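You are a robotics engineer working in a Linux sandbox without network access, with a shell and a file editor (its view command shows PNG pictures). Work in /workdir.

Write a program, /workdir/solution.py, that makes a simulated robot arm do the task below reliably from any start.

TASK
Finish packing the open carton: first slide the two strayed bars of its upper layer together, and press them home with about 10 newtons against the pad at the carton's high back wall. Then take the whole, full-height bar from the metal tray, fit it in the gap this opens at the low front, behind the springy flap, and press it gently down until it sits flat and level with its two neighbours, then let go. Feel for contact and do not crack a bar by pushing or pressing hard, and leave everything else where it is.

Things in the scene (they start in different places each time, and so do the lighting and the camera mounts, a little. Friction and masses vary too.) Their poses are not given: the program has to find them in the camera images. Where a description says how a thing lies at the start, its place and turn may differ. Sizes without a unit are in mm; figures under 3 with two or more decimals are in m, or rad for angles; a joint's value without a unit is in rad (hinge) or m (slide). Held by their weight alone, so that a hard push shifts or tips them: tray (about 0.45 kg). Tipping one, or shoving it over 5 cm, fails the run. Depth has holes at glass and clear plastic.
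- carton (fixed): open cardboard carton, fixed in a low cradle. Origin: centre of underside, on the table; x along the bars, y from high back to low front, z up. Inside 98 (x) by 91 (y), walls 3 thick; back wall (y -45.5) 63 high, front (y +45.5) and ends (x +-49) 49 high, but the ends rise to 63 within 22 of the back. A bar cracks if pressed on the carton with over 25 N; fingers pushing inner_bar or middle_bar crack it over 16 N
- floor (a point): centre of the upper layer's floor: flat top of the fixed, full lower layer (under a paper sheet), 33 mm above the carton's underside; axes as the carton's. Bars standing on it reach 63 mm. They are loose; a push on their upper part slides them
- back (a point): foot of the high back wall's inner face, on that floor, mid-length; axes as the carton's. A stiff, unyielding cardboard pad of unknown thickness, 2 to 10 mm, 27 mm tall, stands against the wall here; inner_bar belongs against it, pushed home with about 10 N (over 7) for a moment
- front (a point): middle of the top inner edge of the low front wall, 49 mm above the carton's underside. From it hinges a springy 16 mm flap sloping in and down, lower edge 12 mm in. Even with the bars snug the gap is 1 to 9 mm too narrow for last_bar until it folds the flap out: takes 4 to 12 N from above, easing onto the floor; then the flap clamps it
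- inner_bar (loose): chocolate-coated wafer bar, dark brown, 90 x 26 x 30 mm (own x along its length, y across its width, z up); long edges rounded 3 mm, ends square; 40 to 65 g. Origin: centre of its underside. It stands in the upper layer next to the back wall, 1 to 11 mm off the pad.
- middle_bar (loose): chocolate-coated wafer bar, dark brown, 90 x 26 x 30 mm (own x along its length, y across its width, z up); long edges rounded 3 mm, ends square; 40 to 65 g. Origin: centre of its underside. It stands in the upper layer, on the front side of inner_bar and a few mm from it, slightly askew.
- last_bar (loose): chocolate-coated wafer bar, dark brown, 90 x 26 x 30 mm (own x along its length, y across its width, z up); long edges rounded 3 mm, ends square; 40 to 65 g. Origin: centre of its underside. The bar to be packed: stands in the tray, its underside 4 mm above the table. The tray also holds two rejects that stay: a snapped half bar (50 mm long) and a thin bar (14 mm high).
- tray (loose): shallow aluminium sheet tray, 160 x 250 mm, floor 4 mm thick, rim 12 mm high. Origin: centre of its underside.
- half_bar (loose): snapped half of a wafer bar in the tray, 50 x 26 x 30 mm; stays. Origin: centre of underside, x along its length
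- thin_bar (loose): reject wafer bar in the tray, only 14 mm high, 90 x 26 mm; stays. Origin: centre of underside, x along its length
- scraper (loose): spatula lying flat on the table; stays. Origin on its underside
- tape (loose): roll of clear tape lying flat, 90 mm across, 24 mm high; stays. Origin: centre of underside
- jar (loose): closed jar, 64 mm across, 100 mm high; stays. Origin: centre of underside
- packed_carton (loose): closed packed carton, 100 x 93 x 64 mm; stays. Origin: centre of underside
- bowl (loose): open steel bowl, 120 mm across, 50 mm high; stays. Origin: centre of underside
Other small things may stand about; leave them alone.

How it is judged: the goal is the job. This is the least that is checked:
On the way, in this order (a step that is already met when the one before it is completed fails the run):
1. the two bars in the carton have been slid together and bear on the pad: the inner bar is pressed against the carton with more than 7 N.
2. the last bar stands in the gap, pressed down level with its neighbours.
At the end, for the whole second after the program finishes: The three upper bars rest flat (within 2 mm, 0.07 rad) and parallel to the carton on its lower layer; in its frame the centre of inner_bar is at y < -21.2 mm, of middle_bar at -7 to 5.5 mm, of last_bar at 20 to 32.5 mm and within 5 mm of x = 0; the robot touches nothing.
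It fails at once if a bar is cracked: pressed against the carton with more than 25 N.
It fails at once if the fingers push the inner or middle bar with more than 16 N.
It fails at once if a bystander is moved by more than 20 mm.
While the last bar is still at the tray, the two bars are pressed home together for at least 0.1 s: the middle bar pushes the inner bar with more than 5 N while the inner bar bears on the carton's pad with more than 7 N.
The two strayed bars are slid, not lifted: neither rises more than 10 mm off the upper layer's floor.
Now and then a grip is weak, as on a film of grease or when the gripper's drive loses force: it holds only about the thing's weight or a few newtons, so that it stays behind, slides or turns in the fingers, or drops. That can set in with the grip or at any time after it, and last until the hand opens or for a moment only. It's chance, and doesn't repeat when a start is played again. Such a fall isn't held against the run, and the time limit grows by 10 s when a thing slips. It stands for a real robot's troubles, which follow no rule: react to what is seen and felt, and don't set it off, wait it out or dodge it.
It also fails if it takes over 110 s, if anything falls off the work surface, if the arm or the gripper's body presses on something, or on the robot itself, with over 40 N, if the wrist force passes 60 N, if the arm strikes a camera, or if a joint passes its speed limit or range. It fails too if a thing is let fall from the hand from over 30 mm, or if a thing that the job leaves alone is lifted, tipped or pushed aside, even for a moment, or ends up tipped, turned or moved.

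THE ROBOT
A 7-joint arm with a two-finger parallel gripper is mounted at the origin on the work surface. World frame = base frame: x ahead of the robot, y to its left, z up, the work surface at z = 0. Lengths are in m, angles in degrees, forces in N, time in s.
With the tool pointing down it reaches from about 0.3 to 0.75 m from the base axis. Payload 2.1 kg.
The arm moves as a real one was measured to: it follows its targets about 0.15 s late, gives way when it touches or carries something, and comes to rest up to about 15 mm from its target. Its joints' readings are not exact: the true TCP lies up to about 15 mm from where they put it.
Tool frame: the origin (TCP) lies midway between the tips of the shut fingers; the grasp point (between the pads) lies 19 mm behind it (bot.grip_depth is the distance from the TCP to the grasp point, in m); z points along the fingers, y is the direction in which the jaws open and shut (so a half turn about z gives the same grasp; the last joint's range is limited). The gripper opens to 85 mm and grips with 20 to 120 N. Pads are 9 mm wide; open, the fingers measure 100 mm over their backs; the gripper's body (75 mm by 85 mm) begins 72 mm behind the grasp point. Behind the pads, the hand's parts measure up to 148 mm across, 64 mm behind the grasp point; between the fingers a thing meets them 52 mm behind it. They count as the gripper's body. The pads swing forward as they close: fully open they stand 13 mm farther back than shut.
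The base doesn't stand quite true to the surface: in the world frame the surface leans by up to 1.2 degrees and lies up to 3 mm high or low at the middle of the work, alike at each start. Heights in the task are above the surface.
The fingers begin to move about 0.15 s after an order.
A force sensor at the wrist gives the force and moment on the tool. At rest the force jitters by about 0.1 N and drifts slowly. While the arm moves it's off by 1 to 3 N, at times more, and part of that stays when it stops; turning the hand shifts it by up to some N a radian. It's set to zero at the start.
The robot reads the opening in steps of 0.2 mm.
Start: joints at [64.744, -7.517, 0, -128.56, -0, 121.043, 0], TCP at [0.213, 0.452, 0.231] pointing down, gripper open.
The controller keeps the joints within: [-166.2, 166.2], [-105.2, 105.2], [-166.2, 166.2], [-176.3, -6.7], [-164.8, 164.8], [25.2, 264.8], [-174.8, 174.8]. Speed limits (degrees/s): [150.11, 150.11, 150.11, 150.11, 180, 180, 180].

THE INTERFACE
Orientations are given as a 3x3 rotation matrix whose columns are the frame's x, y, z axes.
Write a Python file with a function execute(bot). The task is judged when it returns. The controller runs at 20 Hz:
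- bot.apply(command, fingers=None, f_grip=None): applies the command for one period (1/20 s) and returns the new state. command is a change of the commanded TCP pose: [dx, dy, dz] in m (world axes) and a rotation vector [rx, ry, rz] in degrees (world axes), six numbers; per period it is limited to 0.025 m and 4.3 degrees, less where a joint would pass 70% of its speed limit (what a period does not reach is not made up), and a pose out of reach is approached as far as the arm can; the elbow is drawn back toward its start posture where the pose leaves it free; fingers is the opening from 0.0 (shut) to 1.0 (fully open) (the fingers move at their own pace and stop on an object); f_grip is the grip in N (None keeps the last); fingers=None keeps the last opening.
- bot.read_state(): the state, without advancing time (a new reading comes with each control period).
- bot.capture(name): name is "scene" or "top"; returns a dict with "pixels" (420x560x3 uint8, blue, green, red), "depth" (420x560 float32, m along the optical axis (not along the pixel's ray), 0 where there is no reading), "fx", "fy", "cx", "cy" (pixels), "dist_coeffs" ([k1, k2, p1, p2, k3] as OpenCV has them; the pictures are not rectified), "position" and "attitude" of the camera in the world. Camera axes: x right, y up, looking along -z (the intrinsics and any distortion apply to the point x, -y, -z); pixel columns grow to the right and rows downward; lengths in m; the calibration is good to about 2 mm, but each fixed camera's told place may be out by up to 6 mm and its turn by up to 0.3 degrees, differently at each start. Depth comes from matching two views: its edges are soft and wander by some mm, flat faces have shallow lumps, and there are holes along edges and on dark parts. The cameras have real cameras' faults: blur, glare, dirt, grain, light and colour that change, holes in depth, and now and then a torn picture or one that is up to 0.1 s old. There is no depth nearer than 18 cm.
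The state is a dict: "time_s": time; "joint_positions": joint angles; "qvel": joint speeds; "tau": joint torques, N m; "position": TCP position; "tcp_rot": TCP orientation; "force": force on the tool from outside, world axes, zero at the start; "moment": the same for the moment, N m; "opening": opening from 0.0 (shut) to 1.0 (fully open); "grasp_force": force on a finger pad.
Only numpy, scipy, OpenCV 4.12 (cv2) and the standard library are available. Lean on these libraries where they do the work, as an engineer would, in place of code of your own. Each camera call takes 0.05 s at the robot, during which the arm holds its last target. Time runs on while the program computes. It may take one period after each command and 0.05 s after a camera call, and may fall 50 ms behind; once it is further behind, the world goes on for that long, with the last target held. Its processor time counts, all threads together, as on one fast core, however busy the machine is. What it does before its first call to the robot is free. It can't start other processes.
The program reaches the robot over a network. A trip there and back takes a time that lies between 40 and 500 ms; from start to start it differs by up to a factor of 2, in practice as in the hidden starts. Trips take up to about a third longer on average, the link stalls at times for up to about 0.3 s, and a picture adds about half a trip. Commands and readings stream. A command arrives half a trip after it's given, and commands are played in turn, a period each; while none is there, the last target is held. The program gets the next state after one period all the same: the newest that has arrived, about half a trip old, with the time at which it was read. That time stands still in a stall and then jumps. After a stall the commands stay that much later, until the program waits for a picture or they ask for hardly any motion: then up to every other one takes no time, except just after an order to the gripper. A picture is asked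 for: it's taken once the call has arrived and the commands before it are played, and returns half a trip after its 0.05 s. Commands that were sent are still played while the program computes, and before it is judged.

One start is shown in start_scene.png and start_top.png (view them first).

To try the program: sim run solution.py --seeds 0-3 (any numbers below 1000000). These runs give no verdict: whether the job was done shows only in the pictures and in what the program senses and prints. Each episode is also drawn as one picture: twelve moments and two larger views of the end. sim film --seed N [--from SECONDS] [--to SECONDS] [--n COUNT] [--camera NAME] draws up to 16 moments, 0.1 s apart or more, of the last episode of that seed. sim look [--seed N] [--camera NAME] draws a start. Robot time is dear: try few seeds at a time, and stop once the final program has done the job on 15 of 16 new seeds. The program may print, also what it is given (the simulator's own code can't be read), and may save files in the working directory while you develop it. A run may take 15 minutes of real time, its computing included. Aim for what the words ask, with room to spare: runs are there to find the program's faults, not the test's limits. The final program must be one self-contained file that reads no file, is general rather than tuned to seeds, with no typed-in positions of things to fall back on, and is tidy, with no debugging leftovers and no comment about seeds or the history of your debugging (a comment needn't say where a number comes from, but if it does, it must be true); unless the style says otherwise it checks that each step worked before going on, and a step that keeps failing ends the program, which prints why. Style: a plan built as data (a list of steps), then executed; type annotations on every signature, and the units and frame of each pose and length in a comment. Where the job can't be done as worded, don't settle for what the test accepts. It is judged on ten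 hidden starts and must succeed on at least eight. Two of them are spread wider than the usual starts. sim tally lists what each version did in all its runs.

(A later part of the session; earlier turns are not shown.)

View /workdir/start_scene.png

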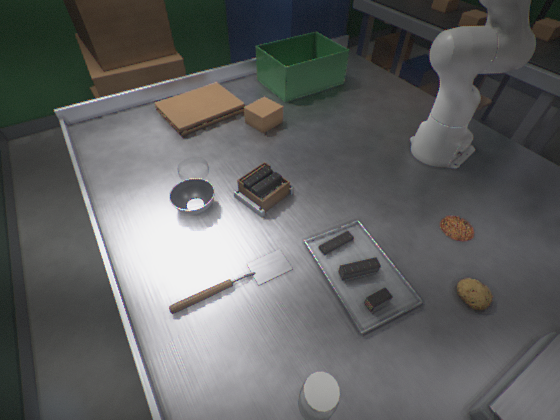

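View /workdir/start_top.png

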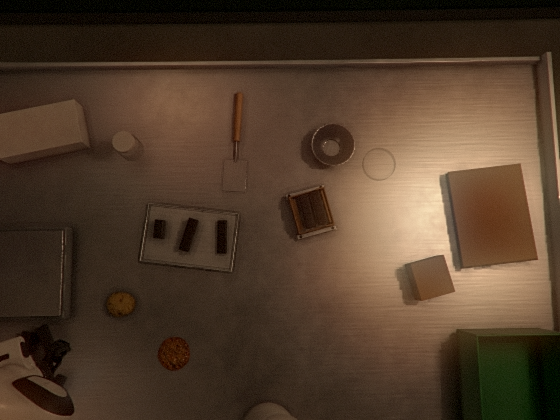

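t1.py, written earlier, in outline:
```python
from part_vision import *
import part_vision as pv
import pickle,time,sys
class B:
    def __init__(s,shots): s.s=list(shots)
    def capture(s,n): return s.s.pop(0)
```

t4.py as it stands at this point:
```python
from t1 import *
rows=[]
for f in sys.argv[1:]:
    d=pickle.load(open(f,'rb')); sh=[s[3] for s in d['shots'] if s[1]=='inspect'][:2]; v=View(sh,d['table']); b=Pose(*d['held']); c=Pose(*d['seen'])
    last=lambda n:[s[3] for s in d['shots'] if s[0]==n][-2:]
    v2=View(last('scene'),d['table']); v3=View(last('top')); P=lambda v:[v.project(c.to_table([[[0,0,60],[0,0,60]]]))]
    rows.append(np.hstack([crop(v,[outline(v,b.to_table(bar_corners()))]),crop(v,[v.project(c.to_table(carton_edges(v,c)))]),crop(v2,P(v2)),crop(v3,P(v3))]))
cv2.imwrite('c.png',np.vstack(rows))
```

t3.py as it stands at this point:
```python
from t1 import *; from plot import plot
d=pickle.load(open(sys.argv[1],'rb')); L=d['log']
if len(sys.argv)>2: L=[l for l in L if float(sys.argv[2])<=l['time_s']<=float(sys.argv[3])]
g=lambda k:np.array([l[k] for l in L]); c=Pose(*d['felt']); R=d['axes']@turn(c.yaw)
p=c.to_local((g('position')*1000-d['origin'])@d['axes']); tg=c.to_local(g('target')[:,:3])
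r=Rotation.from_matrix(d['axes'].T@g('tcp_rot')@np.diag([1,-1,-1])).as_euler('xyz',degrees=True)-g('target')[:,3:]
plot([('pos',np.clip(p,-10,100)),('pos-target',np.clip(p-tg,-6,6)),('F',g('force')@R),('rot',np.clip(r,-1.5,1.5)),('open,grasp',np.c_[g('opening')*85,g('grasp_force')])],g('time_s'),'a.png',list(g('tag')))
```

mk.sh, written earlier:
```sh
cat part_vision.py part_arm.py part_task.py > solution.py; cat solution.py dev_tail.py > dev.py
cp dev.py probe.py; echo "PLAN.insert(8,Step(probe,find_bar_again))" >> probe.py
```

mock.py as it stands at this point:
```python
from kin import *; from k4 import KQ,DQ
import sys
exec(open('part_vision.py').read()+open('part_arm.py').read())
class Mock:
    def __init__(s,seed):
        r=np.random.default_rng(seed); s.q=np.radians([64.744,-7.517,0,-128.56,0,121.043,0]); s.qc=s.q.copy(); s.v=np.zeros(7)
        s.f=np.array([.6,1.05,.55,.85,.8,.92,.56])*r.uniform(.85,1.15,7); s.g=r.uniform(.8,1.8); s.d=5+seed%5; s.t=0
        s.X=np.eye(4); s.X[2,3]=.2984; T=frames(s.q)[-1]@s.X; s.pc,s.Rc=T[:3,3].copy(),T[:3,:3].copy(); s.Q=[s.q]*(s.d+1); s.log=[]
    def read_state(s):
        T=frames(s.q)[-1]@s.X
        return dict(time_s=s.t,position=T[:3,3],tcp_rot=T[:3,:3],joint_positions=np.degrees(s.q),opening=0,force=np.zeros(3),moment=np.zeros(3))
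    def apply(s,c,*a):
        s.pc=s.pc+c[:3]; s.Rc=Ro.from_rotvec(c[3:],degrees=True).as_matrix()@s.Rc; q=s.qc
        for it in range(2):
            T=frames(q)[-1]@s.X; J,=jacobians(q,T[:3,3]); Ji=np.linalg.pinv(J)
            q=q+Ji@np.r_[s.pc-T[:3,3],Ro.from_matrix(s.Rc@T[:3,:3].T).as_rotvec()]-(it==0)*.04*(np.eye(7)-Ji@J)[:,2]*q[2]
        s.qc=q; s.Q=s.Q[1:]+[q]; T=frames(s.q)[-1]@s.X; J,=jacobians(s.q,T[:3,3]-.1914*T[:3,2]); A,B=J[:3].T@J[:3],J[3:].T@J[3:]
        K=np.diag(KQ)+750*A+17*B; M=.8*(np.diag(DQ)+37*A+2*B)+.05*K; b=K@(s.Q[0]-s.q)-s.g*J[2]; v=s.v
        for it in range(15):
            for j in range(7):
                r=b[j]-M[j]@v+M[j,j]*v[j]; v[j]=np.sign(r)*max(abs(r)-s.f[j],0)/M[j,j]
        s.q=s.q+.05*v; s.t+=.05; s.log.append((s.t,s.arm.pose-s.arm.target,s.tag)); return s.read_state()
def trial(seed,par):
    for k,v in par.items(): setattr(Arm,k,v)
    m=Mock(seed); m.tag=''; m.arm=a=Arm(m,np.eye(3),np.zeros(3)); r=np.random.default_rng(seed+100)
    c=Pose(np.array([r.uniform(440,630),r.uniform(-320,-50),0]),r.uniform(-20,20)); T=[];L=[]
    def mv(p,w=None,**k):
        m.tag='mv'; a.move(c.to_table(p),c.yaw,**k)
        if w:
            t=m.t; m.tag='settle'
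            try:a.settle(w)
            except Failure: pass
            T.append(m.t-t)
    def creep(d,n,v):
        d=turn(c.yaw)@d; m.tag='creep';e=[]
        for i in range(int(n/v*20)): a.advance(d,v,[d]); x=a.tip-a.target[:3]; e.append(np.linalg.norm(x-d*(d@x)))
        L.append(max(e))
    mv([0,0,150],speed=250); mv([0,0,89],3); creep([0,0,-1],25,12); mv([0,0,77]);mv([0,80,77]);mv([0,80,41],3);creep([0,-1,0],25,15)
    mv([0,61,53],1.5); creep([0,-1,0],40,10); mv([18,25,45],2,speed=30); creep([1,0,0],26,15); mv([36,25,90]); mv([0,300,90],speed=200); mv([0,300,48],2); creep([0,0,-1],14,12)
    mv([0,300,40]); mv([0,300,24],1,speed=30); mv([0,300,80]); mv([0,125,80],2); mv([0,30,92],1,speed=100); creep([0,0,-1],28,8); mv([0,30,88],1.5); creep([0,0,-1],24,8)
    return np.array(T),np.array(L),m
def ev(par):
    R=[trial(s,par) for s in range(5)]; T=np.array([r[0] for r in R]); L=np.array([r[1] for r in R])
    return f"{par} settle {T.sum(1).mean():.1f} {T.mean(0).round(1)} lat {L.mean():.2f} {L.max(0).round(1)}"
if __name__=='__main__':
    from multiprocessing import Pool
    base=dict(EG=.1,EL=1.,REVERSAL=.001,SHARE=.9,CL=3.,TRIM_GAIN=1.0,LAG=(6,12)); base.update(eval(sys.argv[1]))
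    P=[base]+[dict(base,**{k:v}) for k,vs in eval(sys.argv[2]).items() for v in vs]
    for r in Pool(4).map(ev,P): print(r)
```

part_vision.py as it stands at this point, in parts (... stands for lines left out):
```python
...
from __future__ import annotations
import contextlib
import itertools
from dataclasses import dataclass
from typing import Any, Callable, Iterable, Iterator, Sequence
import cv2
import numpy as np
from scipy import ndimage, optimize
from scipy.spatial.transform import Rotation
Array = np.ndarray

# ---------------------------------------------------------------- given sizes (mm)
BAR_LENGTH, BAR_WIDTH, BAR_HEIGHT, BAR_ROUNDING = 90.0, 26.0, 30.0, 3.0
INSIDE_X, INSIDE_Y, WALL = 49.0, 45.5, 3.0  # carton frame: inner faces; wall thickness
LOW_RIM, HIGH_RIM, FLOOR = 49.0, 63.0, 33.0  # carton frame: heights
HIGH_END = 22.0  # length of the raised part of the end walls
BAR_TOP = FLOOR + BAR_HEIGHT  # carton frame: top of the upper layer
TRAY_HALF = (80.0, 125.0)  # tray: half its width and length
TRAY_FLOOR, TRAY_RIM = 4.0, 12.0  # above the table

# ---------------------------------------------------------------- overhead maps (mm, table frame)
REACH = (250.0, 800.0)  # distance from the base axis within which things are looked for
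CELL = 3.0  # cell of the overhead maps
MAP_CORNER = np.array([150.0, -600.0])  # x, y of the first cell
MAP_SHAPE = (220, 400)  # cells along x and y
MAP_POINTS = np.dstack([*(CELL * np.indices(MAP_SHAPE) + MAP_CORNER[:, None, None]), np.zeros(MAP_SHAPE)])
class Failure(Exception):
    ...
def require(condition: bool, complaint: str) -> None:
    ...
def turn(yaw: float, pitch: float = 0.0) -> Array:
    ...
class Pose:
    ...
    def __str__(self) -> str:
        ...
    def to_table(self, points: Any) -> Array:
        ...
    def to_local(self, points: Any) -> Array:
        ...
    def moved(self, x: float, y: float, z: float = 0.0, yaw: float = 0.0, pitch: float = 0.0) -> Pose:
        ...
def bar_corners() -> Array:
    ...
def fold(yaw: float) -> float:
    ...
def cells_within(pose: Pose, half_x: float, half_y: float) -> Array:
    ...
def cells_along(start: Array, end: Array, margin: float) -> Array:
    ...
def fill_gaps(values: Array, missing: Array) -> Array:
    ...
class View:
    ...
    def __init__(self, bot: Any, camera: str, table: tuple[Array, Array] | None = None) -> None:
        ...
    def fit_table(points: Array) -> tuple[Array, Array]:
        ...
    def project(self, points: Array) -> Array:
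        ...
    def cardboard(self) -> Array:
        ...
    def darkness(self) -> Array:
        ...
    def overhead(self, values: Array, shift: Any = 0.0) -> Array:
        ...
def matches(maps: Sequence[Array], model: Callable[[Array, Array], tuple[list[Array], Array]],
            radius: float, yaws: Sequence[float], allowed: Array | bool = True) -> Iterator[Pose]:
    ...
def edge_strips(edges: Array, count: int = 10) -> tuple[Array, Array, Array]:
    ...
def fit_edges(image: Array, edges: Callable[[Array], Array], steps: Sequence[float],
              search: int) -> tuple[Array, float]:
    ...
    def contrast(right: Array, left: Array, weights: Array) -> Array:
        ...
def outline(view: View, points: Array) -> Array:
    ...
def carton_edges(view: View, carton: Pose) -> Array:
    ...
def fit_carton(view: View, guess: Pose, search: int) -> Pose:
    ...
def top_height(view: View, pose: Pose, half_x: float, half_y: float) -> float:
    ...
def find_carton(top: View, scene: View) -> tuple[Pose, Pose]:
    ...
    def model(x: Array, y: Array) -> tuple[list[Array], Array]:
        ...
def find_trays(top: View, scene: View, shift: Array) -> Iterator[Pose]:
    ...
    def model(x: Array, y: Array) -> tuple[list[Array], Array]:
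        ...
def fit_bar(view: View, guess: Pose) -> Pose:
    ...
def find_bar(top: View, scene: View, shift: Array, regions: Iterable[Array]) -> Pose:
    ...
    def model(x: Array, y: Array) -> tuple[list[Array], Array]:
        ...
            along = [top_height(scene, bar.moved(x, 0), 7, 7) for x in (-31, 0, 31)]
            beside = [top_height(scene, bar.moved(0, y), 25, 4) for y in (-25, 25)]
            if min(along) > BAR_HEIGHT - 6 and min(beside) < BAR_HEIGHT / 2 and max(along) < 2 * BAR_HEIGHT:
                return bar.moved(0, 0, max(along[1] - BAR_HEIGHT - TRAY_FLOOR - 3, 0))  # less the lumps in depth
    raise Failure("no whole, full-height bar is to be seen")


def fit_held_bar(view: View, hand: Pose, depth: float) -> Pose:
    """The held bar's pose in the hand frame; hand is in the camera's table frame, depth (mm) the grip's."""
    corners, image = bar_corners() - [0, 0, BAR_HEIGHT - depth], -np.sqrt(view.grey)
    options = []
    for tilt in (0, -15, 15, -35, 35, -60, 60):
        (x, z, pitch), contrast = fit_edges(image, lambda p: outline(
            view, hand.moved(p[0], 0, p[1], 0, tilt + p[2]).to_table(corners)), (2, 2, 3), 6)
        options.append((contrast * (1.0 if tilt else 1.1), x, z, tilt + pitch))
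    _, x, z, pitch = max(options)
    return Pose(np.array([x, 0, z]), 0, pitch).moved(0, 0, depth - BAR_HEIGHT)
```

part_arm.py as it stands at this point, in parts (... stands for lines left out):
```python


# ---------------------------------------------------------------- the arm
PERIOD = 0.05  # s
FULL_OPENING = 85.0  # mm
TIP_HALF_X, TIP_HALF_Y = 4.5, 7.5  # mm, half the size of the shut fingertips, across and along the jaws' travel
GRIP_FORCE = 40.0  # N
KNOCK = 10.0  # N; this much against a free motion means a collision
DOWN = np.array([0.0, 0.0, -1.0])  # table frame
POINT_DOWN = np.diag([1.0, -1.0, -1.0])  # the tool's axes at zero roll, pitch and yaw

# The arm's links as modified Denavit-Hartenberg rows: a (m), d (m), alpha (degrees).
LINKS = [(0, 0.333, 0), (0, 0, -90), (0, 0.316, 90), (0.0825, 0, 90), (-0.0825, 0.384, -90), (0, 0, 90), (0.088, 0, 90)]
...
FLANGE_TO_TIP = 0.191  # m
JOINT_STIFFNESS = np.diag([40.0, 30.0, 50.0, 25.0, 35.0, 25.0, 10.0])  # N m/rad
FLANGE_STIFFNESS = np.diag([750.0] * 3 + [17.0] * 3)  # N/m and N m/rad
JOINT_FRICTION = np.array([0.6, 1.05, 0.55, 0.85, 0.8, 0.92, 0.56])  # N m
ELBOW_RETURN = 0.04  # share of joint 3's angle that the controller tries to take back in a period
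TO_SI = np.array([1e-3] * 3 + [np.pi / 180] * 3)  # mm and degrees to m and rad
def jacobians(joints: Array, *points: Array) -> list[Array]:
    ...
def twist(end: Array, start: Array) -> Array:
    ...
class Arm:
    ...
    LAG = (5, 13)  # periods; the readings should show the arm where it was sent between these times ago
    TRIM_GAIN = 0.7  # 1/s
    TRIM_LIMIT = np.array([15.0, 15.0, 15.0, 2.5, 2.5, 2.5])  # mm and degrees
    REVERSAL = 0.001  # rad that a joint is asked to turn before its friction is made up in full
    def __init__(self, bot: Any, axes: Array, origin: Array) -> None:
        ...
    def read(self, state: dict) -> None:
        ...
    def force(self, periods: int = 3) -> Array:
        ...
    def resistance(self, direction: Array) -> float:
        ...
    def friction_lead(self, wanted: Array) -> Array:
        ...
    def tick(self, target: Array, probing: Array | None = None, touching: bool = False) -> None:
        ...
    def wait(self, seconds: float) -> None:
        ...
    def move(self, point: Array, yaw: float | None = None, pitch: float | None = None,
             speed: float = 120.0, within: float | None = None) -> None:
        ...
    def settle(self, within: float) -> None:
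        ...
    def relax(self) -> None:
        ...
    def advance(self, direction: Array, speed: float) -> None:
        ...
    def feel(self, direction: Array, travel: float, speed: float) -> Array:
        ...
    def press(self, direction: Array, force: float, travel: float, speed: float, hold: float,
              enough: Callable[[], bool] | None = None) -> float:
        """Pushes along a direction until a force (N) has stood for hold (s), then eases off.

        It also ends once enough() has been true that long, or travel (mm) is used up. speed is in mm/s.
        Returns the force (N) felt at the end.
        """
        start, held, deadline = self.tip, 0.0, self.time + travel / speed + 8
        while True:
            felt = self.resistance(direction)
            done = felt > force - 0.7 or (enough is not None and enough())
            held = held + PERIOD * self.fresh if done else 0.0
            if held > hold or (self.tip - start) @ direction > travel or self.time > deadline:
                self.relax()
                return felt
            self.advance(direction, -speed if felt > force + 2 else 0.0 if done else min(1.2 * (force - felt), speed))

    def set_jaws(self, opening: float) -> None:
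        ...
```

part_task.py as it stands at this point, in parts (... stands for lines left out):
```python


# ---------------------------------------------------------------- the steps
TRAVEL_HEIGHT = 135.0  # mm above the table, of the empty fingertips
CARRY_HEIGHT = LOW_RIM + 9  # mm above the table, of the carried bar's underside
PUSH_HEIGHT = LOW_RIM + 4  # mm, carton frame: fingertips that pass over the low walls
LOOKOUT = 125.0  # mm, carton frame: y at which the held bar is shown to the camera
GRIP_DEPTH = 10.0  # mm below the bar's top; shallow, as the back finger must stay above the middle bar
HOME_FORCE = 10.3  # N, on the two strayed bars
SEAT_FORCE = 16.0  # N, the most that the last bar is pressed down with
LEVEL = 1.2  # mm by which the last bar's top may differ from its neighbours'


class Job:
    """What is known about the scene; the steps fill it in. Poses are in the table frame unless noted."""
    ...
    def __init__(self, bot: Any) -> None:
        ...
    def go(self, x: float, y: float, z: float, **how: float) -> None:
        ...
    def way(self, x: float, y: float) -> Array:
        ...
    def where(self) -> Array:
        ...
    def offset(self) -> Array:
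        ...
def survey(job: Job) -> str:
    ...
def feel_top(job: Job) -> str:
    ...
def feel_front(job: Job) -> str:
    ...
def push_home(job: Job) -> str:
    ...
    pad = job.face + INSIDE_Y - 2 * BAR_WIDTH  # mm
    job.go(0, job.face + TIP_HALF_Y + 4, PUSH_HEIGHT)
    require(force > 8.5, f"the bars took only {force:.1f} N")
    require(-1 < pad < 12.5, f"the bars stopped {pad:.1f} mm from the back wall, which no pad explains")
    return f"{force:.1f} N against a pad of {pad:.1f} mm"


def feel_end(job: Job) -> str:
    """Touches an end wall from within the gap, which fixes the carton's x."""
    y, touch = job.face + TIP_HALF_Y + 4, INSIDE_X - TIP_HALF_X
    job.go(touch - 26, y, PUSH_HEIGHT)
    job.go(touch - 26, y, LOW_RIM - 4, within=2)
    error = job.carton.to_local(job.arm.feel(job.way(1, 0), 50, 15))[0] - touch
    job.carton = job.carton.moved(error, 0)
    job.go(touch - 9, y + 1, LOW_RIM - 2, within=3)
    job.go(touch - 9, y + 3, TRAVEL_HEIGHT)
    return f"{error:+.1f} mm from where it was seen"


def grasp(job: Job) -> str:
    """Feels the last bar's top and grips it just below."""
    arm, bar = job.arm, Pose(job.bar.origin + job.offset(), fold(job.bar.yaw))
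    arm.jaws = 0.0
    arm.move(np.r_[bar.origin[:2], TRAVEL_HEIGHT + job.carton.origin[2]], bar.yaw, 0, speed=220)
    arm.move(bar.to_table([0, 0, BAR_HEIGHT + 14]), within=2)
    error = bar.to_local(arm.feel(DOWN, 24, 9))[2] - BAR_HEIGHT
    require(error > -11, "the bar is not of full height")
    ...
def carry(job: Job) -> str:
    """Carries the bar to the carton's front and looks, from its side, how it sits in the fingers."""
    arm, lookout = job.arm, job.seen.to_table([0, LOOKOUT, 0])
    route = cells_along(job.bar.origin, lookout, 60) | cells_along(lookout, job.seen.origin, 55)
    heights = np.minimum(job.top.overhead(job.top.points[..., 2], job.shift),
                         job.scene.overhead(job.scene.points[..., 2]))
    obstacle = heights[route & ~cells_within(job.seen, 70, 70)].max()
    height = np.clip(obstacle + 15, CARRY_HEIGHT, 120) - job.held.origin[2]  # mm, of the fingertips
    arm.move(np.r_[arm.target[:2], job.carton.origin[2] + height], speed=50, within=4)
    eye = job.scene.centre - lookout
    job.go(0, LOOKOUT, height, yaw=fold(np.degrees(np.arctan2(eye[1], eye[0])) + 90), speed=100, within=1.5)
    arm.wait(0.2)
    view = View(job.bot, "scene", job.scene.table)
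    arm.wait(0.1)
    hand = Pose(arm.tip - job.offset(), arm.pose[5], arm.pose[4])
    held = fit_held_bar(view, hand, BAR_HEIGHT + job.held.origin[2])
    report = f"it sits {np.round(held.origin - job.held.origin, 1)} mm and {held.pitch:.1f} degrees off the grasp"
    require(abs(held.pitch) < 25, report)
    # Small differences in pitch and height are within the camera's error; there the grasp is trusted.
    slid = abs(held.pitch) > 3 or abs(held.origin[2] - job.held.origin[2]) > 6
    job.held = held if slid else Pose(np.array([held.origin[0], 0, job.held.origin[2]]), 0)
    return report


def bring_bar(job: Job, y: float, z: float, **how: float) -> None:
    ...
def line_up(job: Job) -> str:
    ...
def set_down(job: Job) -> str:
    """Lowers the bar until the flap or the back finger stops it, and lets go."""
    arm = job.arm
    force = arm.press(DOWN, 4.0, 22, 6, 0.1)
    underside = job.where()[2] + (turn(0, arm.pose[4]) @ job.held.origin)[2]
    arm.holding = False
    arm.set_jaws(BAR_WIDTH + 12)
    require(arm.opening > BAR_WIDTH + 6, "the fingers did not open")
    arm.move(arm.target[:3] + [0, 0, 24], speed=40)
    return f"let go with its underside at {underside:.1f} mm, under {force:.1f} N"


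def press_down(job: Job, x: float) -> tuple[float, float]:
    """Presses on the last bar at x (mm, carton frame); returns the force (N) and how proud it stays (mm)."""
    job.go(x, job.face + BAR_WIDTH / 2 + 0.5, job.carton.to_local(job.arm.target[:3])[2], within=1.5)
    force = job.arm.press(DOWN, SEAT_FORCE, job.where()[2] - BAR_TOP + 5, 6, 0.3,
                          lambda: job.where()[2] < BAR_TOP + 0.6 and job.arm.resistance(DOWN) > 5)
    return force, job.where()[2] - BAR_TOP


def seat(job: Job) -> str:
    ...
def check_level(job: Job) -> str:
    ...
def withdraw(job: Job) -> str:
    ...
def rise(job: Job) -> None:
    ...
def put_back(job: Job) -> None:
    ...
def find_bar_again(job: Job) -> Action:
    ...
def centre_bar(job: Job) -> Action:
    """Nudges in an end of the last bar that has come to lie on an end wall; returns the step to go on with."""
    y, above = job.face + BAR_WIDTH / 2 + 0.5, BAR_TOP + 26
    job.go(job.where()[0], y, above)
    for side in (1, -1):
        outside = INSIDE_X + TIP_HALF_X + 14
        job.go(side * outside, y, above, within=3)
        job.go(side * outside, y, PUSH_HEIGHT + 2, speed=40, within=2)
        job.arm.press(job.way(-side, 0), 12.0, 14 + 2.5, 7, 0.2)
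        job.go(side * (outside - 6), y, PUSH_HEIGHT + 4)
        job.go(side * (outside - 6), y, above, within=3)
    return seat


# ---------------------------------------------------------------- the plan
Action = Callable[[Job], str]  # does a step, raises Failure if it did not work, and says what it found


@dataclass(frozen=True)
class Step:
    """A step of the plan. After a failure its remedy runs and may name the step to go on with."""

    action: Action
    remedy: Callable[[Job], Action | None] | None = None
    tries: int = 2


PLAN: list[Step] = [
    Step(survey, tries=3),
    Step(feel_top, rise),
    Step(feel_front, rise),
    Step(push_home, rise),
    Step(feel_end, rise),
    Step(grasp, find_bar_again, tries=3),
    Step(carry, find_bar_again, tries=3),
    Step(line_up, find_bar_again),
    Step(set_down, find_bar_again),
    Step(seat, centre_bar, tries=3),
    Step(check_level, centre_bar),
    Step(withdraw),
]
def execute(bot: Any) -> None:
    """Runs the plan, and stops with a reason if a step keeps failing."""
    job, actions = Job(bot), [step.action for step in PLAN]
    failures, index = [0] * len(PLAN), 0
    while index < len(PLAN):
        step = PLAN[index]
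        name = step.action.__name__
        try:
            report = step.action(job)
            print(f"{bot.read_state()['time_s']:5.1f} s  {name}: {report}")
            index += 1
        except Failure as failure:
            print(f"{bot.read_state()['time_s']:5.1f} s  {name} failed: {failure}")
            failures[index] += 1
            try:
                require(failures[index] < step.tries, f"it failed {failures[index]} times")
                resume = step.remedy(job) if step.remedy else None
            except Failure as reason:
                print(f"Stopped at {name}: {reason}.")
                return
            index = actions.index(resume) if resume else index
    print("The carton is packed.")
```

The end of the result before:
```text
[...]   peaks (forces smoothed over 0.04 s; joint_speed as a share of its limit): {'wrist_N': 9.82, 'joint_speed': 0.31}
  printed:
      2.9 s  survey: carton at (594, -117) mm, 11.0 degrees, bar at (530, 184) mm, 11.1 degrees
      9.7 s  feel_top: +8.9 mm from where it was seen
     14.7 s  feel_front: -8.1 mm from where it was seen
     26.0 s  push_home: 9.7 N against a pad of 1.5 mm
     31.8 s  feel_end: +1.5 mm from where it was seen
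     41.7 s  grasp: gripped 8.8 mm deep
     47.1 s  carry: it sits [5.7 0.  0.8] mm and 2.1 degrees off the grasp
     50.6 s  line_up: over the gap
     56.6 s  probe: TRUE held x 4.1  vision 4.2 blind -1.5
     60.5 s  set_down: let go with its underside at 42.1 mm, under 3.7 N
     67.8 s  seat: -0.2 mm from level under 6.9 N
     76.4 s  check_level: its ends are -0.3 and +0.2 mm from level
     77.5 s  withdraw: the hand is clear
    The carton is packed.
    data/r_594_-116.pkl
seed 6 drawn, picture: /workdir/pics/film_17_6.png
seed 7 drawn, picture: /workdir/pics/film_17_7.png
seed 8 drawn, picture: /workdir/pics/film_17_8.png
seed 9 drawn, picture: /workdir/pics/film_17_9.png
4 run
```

```bash
cd /workdir; cat > t4.py <<'E'
from t1 import *
rows=[]
for f in sys.argv[1:]:
    d=pickle.load(open(f,'rb')); n=d['nshot']; v=V([s[3] for s in d['shots'][n-3:n]],d['table']); b=Pose(*d['held']); c=Pose(*d['seen'])
    last=lambda n:[s[3] for s in d['shots'] if s[0]==n][-3:]
    v2=V(last('scene'),d['table']); v3=V(last('top')); P=lambda v:[v.project(c.to_table([[[0,0,60],[0,0,60]]]))]
    h=Pose(*d['hand'][:3])
    rows.append(np.hstack([crop(v,[outline(v,b.to_table(bar_corners())),v.project(h.to_table([[[0,0,0],[0,0,30]]]))],k=6),crop(v,[v.project(c.to_table(carton_edges(v,c)))],k=6),crop(v2,P(v2),k=6),crop(v3,P(v3),k=6)]))
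cv2.imwrite('c.png',np.vstack(rows))
E
python3 t4.py data/r_506_-175.pkl data/r_486_-192.pkl data/r_660_-165.pkl data/r_594_-116.pkl; python3 t3.py data/r_660_-165.pkl 0 86
```

View /workdir/c.png

View /workdir/a.png

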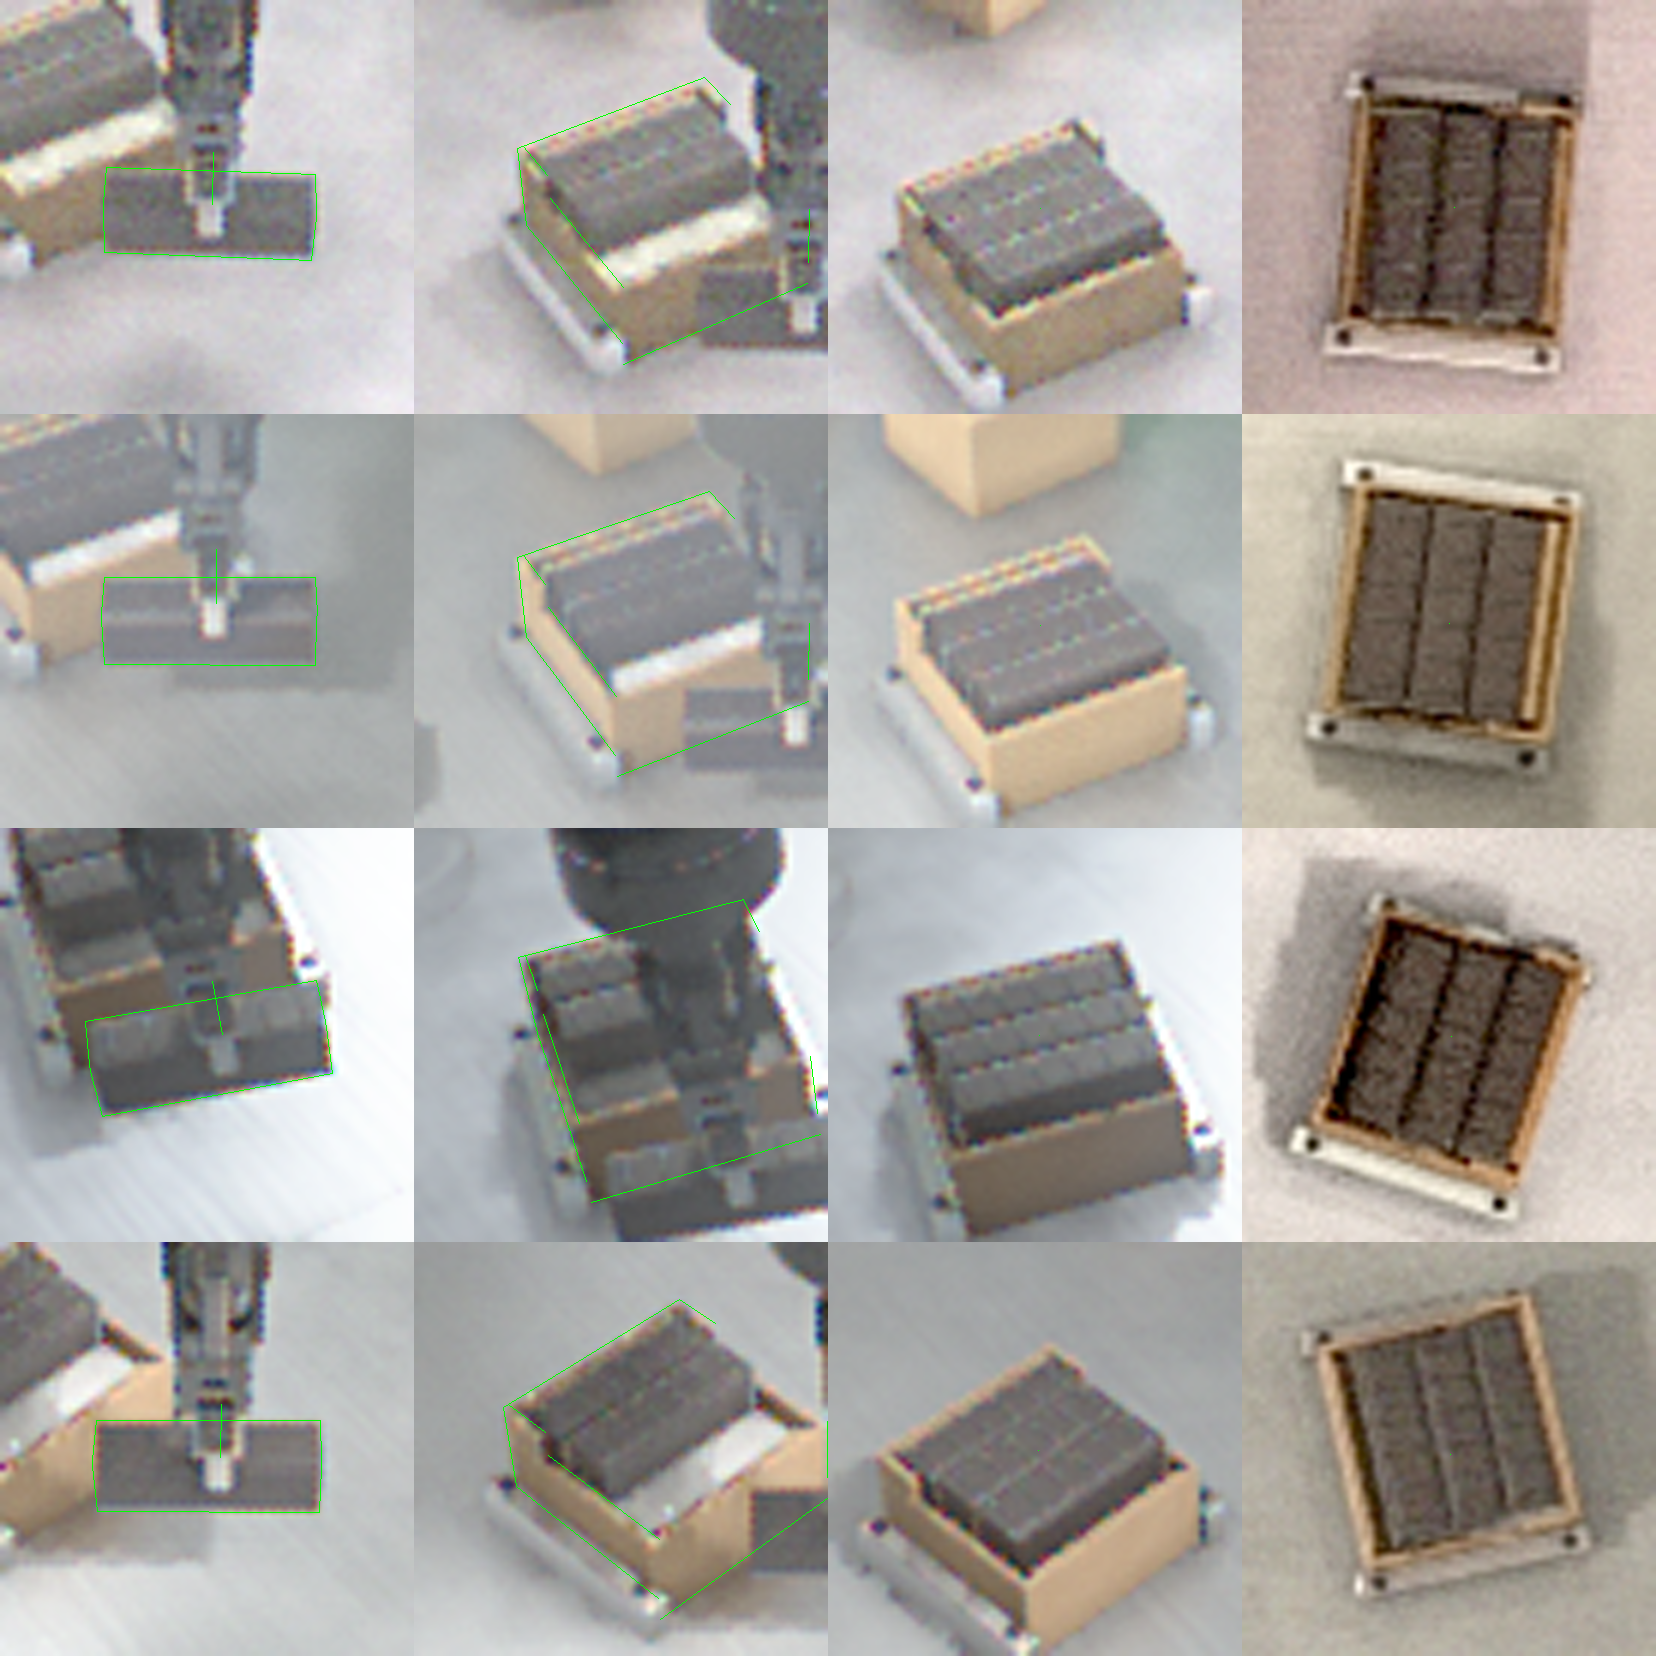

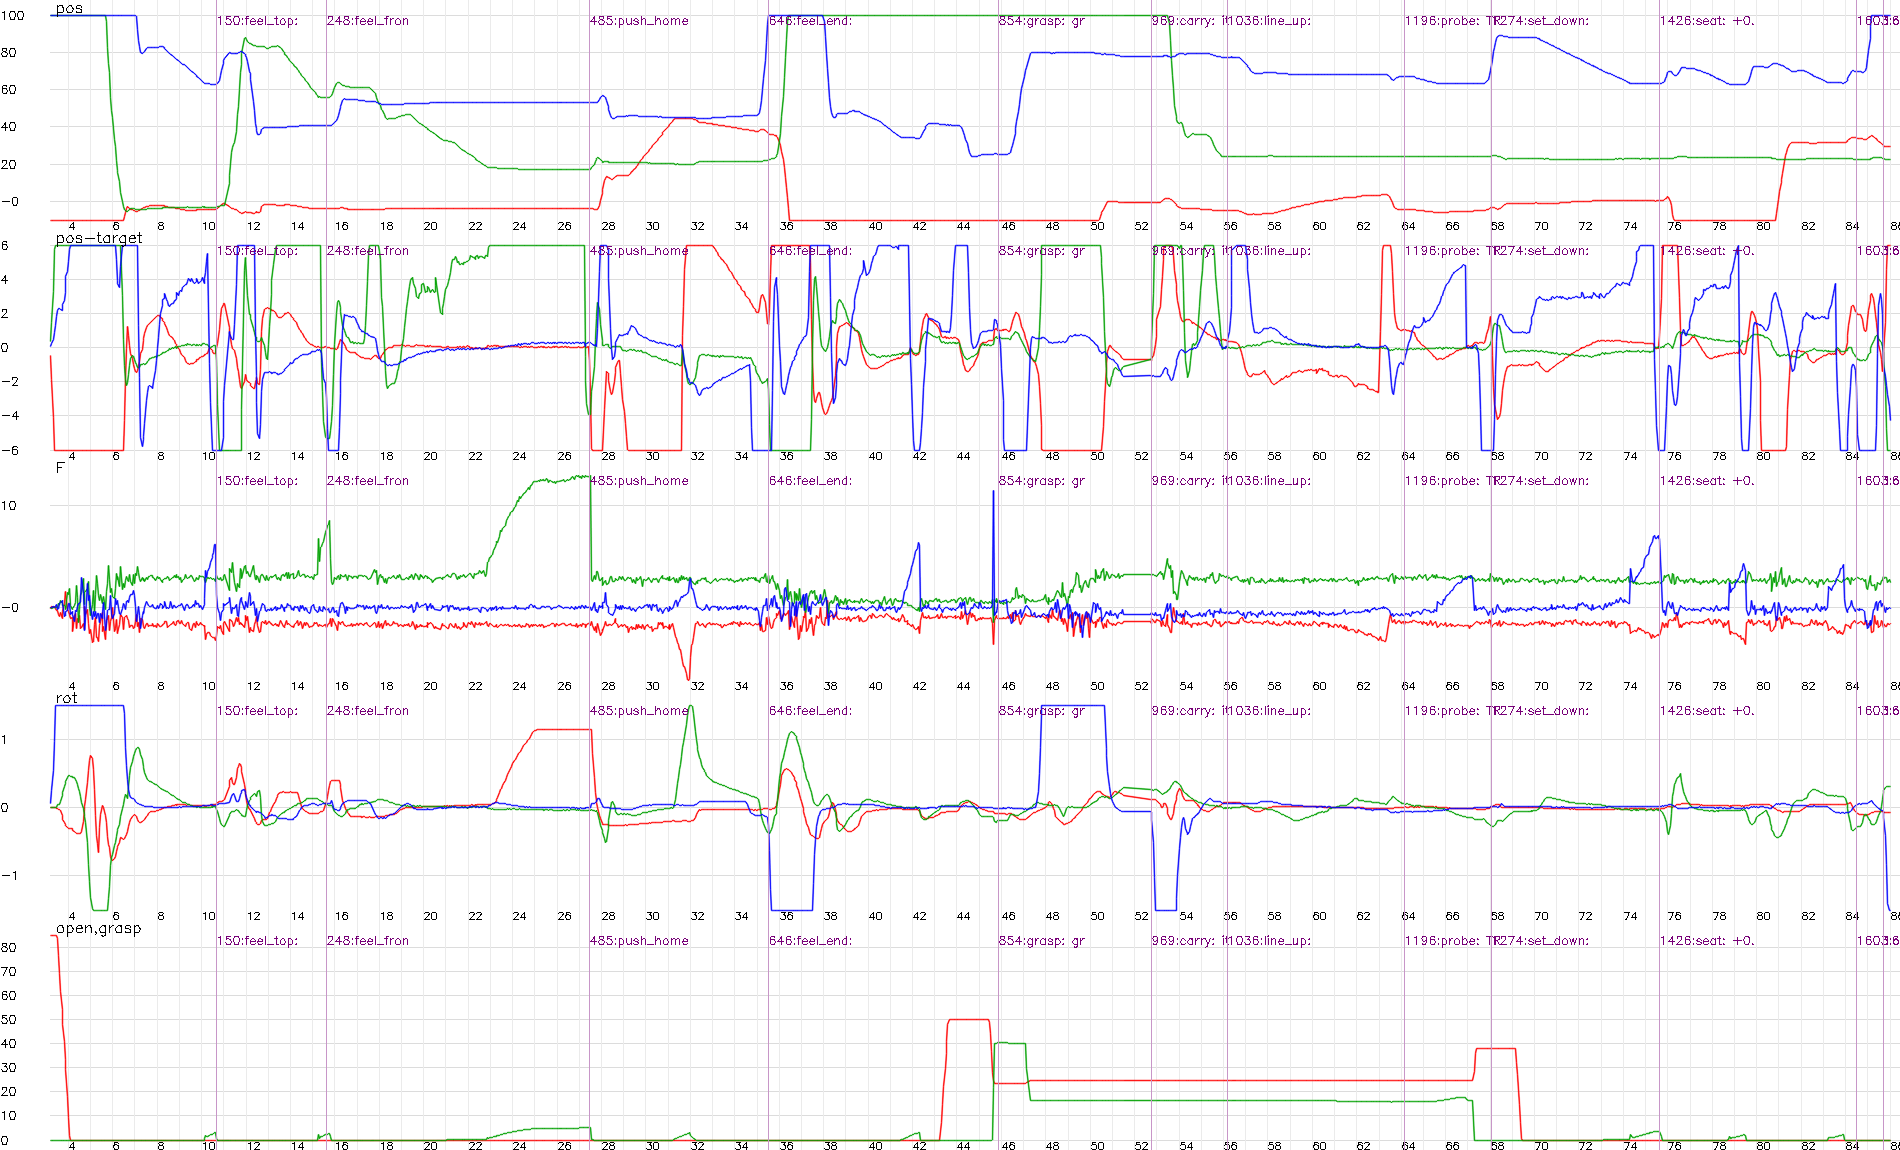

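```bash
cd /workdir; python3 - <<'E'
v=open('part_vision.py').read()
a=v.index('def fit_held_bar')
v=v[:a]+'''def fit_held_bar(view: View, hand: Pose, depth: float) -> Pose:
    """The held bar's pose in the hand frame, from its outline and the white fingertip in front of it.

    hand is roughly right in the camera's table frame, its x across the view; depth (mm) is the grip's.
    """
    corners, image = bar_corners() - [0, 0, BAR_HEIGHT - depth], np.sqrt(view.grey)
    options = []
    for tilt in (0, -15, 15, -35, 35, -60, 60):
        (x, z, pitch), contrast = fit_edges(-image, lambda p: outline(
            view, hand.moved(p[0], 0, p[1], 0, tilt + p[2]).to_table(corners)), (2, 2, 3), 6)
        options.append((contrast * (1.0 if tilt else 1.1), x, z, tilt + pitch))
    _, x, z, pitch = max(options)
    near = np.sign(hand.to_local(view.centre)[1]) * (BAR_WIDTH / 2 + TIP_HALF_Y)  # y of the near finger's back
    fingertip = np.array(list(itertools.product((-TIP_HALF_X, TIP_HALF_X), (near,), (0, 18))))
    (finger_x, _), contrast = fit_edges(image, lambda p: outline(
        view, hand.moved(p[0], 0, p[1]).to_table(fingertip)), (1, 2), 4)
    print('finger',finger_x,_,contrast,x,z,pitch)
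    return Pose(np.array([x - finger_x, 0, z]), 0, pitch).moved(0, 0, depth - BAR_HEIGHT)
'''
v=v.replace("TRAY_HALF = (","TIP_HALF_X, TIP_HALF_Y = 4.5, 7.5  # hand frame: half the size of the shut fingertips\nTRAY_HALF = (")
open('part_vision.py','w').write(v)
s=open('part_arm.py').read()
s=s.replace("TIP_HALF_X, TIP_HALF_Y = 4.5, 7.5  # mm, half the size of the shut fingertips, across and along the jaws' travel\n","")
s=s.replace("            self.advance(direction, -speed if felt > force + 2 else 0.0 if done else min(1.2 * (force - felt), speed))",
"""            pace = 0.0 if done else np.clip(1.2 * (force - felt), 2.0, speed)  # mm/s
            self.advance(direction, -speed if felt > force + 2 else pace)""")
s=s.replace("done = felt > force - 0.7 or","done = felt > force - (1.5 if held else 0.5) or")
open('part_arm.py','w').write(s)
E
cat > t5.py <<'E'
from t1 import *
ims=[]
for f in sys.argv[1:]:
    d=pickle.load(open(f,'rb')); n=d['nshot']; v=V([s[3] for s in d['shots'][n-3:n]],d['table']); h=Pose(*d['hand'][:3])
    b=fit_held_bar(v,h,d['hand'][3]); print(f,b.origin,d.get('true'))
E
python3 t5.py data/r_506_-175.pkl data/r_486_-192.pkl data/r_660_-165.pkl data/r_594_-116.pkl
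```

```text
finger 0.7053146362304688 1.5726852416992188 1.694773067402598 1.155063854324121 0.1217812581062359 -0.9596649089647429
data/r_506_-175.pkl [  0.80098681   0.         -20.8465269 ] -0.0749801018042584
finger 1.1344528198242188 1.5473556518554688 2.0464771725990656 2.8835454427651994 -4.50234926237648 0.8492135363514248
data/r_486_-192.pkl [  1.43658954   0.         -25.58514608] 2.703200782140358
finger 0.9053754806518555 1.4227409362792969 1.4120284620270203 5.434375994778433 0.3111315213182474 0.445091998063502
data/r_660_-165.pkl [  4.36324944   0.         -21.0252347 ] 0.9411452950489227
finger 0.5407354831695557 4.055912971496582 2.594829810561133 4.9490856045541864 0.769770719642558 2.070774669886779
data/r_594_-116.pkl [  3.6433757    0.         -20.38691074] 4.092706410301616
```

```bash
cd /workdir; python3 - <<'E'
v=open('part_vision.py').read()
v=v.replace("""    print('finger',finger_x,_,contrast,x,z,pitch)
    return Pose(np.array([x - finger_x, 0, z]), 0, pitch)""","""    if contrast > 0.5:
        x -= finger_x
    return Pose(np.array([x, 0, z]), 0, pitch)""")
open('part_vision.py','w').write(v)
s=open('part_task.py').read()
s=s.replace("LOOKOUT = 125.0  # mm, carton frame: y at which the held bar is shown to the camera","LOOKOUT = 165.0  # mm, carton frame: y at which the camera sees the held bar against the table")
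s=s.replace("HOME_FORCE = 10.3","HOME_FORCE = 10.0")
a=s.index('def feel_end'); b=s.index('def grasp')
s=s[:a]+'''def feel_end(job: Job) -> str:
    """Touches the end wall nearer the robot from within the gap, which fixes the carton's x."""
    side = 1.0 if job.way(1, 0) @ job.carton.origin < 0 else -1.0
    y, touch = job.face + TIP_HALF_Y + 4, INSIDE_X - TIP_HALF_X
    job.go(side * (touch - 24), y, PUSH_HEIGHT)
    job.go(side * (touch - 24), y, LOW_RIM - 4, within=2)
    error = job.carton.to_local(job.arm.feel(job.way(side, 0), 48, 15))[0] - side * touch
    require(abs(error) < 23, f"touched something {error:.0f} mm off the end wall")
    job.carton = job.carton.moved(error, 0)
    job.go(side * (touch - 12), y + 1, LOW_RIM, speed=25)
    job.go(side * (touch - 12), y + 4, TRAVEL_HEIGHT, speed=80)
    return f"{error:+.1f} mm from where it was seen"


'''+s[b:]
a=s.index("    # Small differences in pitch"); b=s.index("    return report")
s=s[:a]+'''    if abs(held.pitch) < 3:  # within the camera's error; the lower of the two heights is the safe one
        held = Pose(np.array([held.origin[0], 0, min(held.origin[2], job.held.origin[2])]), 0)
    job.held = held
'''+s[b:]
s=s.replace("job.where()[2] - BAR_TOP + 5, 6, 0.3,","job.where()[2] - BAR_TOP + 5, 7, 0.3,")
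s=s.replace("arm.press(DOWN, 4.0, 22, 6, 0.1)","arm.press(DOWN, 4.0, 24, 6, 0.1)")
s=s.replace('''    tries: int = 2
''','''    tries: int = 2
    skip_after: float = np.inf  # s; a mere check gives way to the time limit
''').replace("Step(check_level, centre_bar),","Step(check_level, centre_bar, skip_after=95.0),")
s=s.replace('''            report = step.action(job)
''','''            late = bot.read_state()["time_s"] > step.skip_after
            report = "skipped for lack of time" if late else step.action(job)
''')
open('part_task.py','w').write(s)
E
cat > inject.py <<'E'

MODE={}
def _mode():
    x=int(JOB.seen.origin[0]); return MODES[min(MODES,key=lambda k:abs(k-x))]
def HOOK(s,a):
    j=JOB; m=_mode(); arm=j.arm
    if 'n' not in MODE and arm.holding:
        w=j.where()
        if m=='stay' or (m=='mid' and np.linalg.norm((arm.tip-j.offset()-j.bar.origin)[:2])>70) or (m=='gap' and w[1]<j.face+17): MODE['n']=0; _print('INJECT',m,w)
    if 'n' in MODE and MODE['n']<8:
        MODE['n']+=1; return (a[0],31/85,a[2])
    return a
_bb=bring_bar
def bring_bar(job,y,z,**how):
    if _mode()=='xerr' and 'x' not in MODE: MODE['x']=1; job.held=job.held.moved(-8,0)
    _bb(job,y,z,**how)
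_mv=Arm.move
def _move(self,point,yaw=None,pitch=None,**k):
    if _mode()=='pitch' and k.get('speed')==220 and 'p' not in MODE: MODE['p']=1; pitch=11
    if _mode()=='pitch' and k.get('speed')==100: pitch=0
    _mv(self,point,yaw,pitch,**k)
Arm.move=_move
E
sh mk.sh; cat dev.py inject.py > inj.py; echo "MODES={507:'mid',486:'stay',660:'xerr',594:'gap',450:'pitch'}" >> inj.py; sim run inj.py --seeds 6-9 | grep -v feel_ ; sim run inj.py --seeds 0 | grep -v feel_
```

```text
seed 6: ran (96.85 s, 1.39 s of it while the program computed)
  peaks (forces smoothed over 0.04 s; joint_speed as a share of its limit): {'wrist_N': 10.0, 'joint_speed': 0.38}
  printed:
      3.0 s  survey: carton at (507, -176) mm, -4.3 degrees, bar at (476, 208) mm, -31.9 degrees
     24.5 s  push_home: 10.1 N against a pad of 4.2 mm
     39.5 s  grasp: gripped 9.3 mm deep
    INJECT mid [-38.76 307.63  77.81]
     43.2 s  carry failed: the bar slipped out of the fingers
     61.5 s  grasp: gripped 8.9 mm deep
     65.9 s  carry: it sits [ 1.2  0.  -0.7] mm and 0.4 degrees off the grasp
     69.7 s  line_up: over the gap
     75.2 s  set_down: let go with its underside at 41.5 mm, under 3.8 N
     81.5 s  seat: +0.0 mm from level under 7.1 N
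     89.6 s  check_level: its ends are -0.2 and +0.5 mm from level
     90.8 s  withdraw: the hand is clear
    The carton is packed.
    data/r_506_-175.pkl
seed 7: ran (90.01 s, 1.26 s of it while the program computed)
  peaks (forces smoothed over 0.04 s; joint_speed as a share of its limit): {'wrist_N': 9.78, 'joint_speed': 0.39}
  printed:
      2.6 s  survey: carton at (486, -192) mm, -6.8 degrees, bar at (448, 114) mm, 1.6 degrees
     23.2 s  push_home: 9.9 N against a pad of 8.2 mm
     36.9 s  grasp: gripped 10.1 mm deep
    INJECT stay [-74.17 299.75  23.37]
     37.8 s  carry failed: the bar slipped out of the fingers
     54.2 s  grasp: gripped 9.1 mm deep
     59.7 s  carry: it sits [ 3.1  0.  -0.8] mm and 0.5 degrees off the grasp
     63.5 s  line_up: over the gap
     69.3 s  set_down: let go with its underside at 41.9 mm, under 3.7 N
     75.4 s  seat: +0.2 mm from level under 6.4 N
     83.2 s  check_level: its ends are -0.0 and +0.7 mm from level
     84.3 s  withdraw: the hand is clear
    The carton is packed.
    data/r_486_-192.pkl
seed 8: ran (106.5 s, 1.89 s of it while the program computed)
  peaks (forces smoothed over 0.04 s; joint_speed as a share of its limit): {'wrist_N': 16.7, 'joint_speed': 0.38}
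  printed:
      3.9 s  survey: carton at (660, -165) mm, -16.0 degrees, bar at (601, 221) mm, 37.4 degrees
     26.9 s  push_home: 9.8 N against a pad of 3.2 mm
     41.8 s  grasp: gripped 8.6 mm deep
     48.6 s  carry: it sits [4.5 0.  0.2] mm and 0.7 degrees off the grasp
     52.0 s  line_up: over the gap
     57.3 s  set_down: let go with its underside at 46.4 mm, under 3.6 N
     65.5 s  seat failed: the bar stays 6.7 mm proud under 16.2 N
     88.3 s  seat: +0.1 mm from level under 7.2 N
     98.7 s  check_level: its ends are -0.1 and +0.7 mm from level
    100.0 s  withdraw: the hand is clear
    The carton is packed.
    data/r_660_-165.pkl
seed 9: ran (80.03 s, 1.44 s of it while the program computed)
  peaks (forces smoothed over 0.04 s; joint_speed as a share of its limit): {'wrist_N': 9.67, 'joint_speed': 0.34}
  printed:
      2.9 s  survey: carton at (595, -117) mm, 11.1 degrees, bar at (530, 184) mm, 11.1 degrees
     24.5 s  push_home: 9.6 N against a pad of 1.5 mm
     39.8 s  grasp: gripped 8.9 mm deep
     44.7 s  carry: it sits [4.3 0.  1.6] mm and 2.0 degrees off the grasp
    INJECT gap [-3.37 24.39 77.19]
     48.3 s  line_up: over the gap
     48.8 s  set_down failed: the bar slipped out of the fingers
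     64.4 s  seat: -0.2 mm from level under 7.3 N
     73.2 s  check_level: its ends are -0.3 and +0.3 mm from level
     74.3 s  withdraw: the hand is clear
    The carton is packed.
    data/r_594_-116.pkl
seed 6 drawn, picture: /workdir/pics/film_21_6.png
seed 7 drawn, picture: /workdir/pics/film_21_7.png
seed 8 drawn, picture: /workdir/pics/film_21_8.png
seed 9 drawn, picture: /workdir/pics/film_21_9.png
4 run
seed 0: ran (79.53 s, 0.87 s of it while the program computed)
  peaks (forces smoothed over 0.04 s; joint_speed as a share of its limit): {'wrist_N': 10.15, 'joint_speed': 0.33}
  printed:
      2.9 s  survey: carton at (450, -92) mm, 19.5 degrees, bar at (436, 136) mm, -8.6 degrees
     24.1 s  push_home: 10.2 N against a pad of 2.7 mm
     40.6 s  grasp: gripped 8.9 mm deep
     46.4 s  carry: it sits [ 2.5  0.  -1.4] mm and -9.2 degrees off the grasp
     50.9 s  line_up: over the gap
     56.4 s  set_down: let go with its underside at 41.1 mm, under 4.1 N
     63.5 s  seat: -0.1 mm from level under 7.7 N
     72.2 s  check_level: its ends are -0.3 and +0.4 mm from level
     73.5 s  withdraw: the hand is clear
    The carton is packed.
    data/r_450_-91.pkl
seed 0 drawn, picture: /workdir/pics/film_22_0.png
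1 run
```

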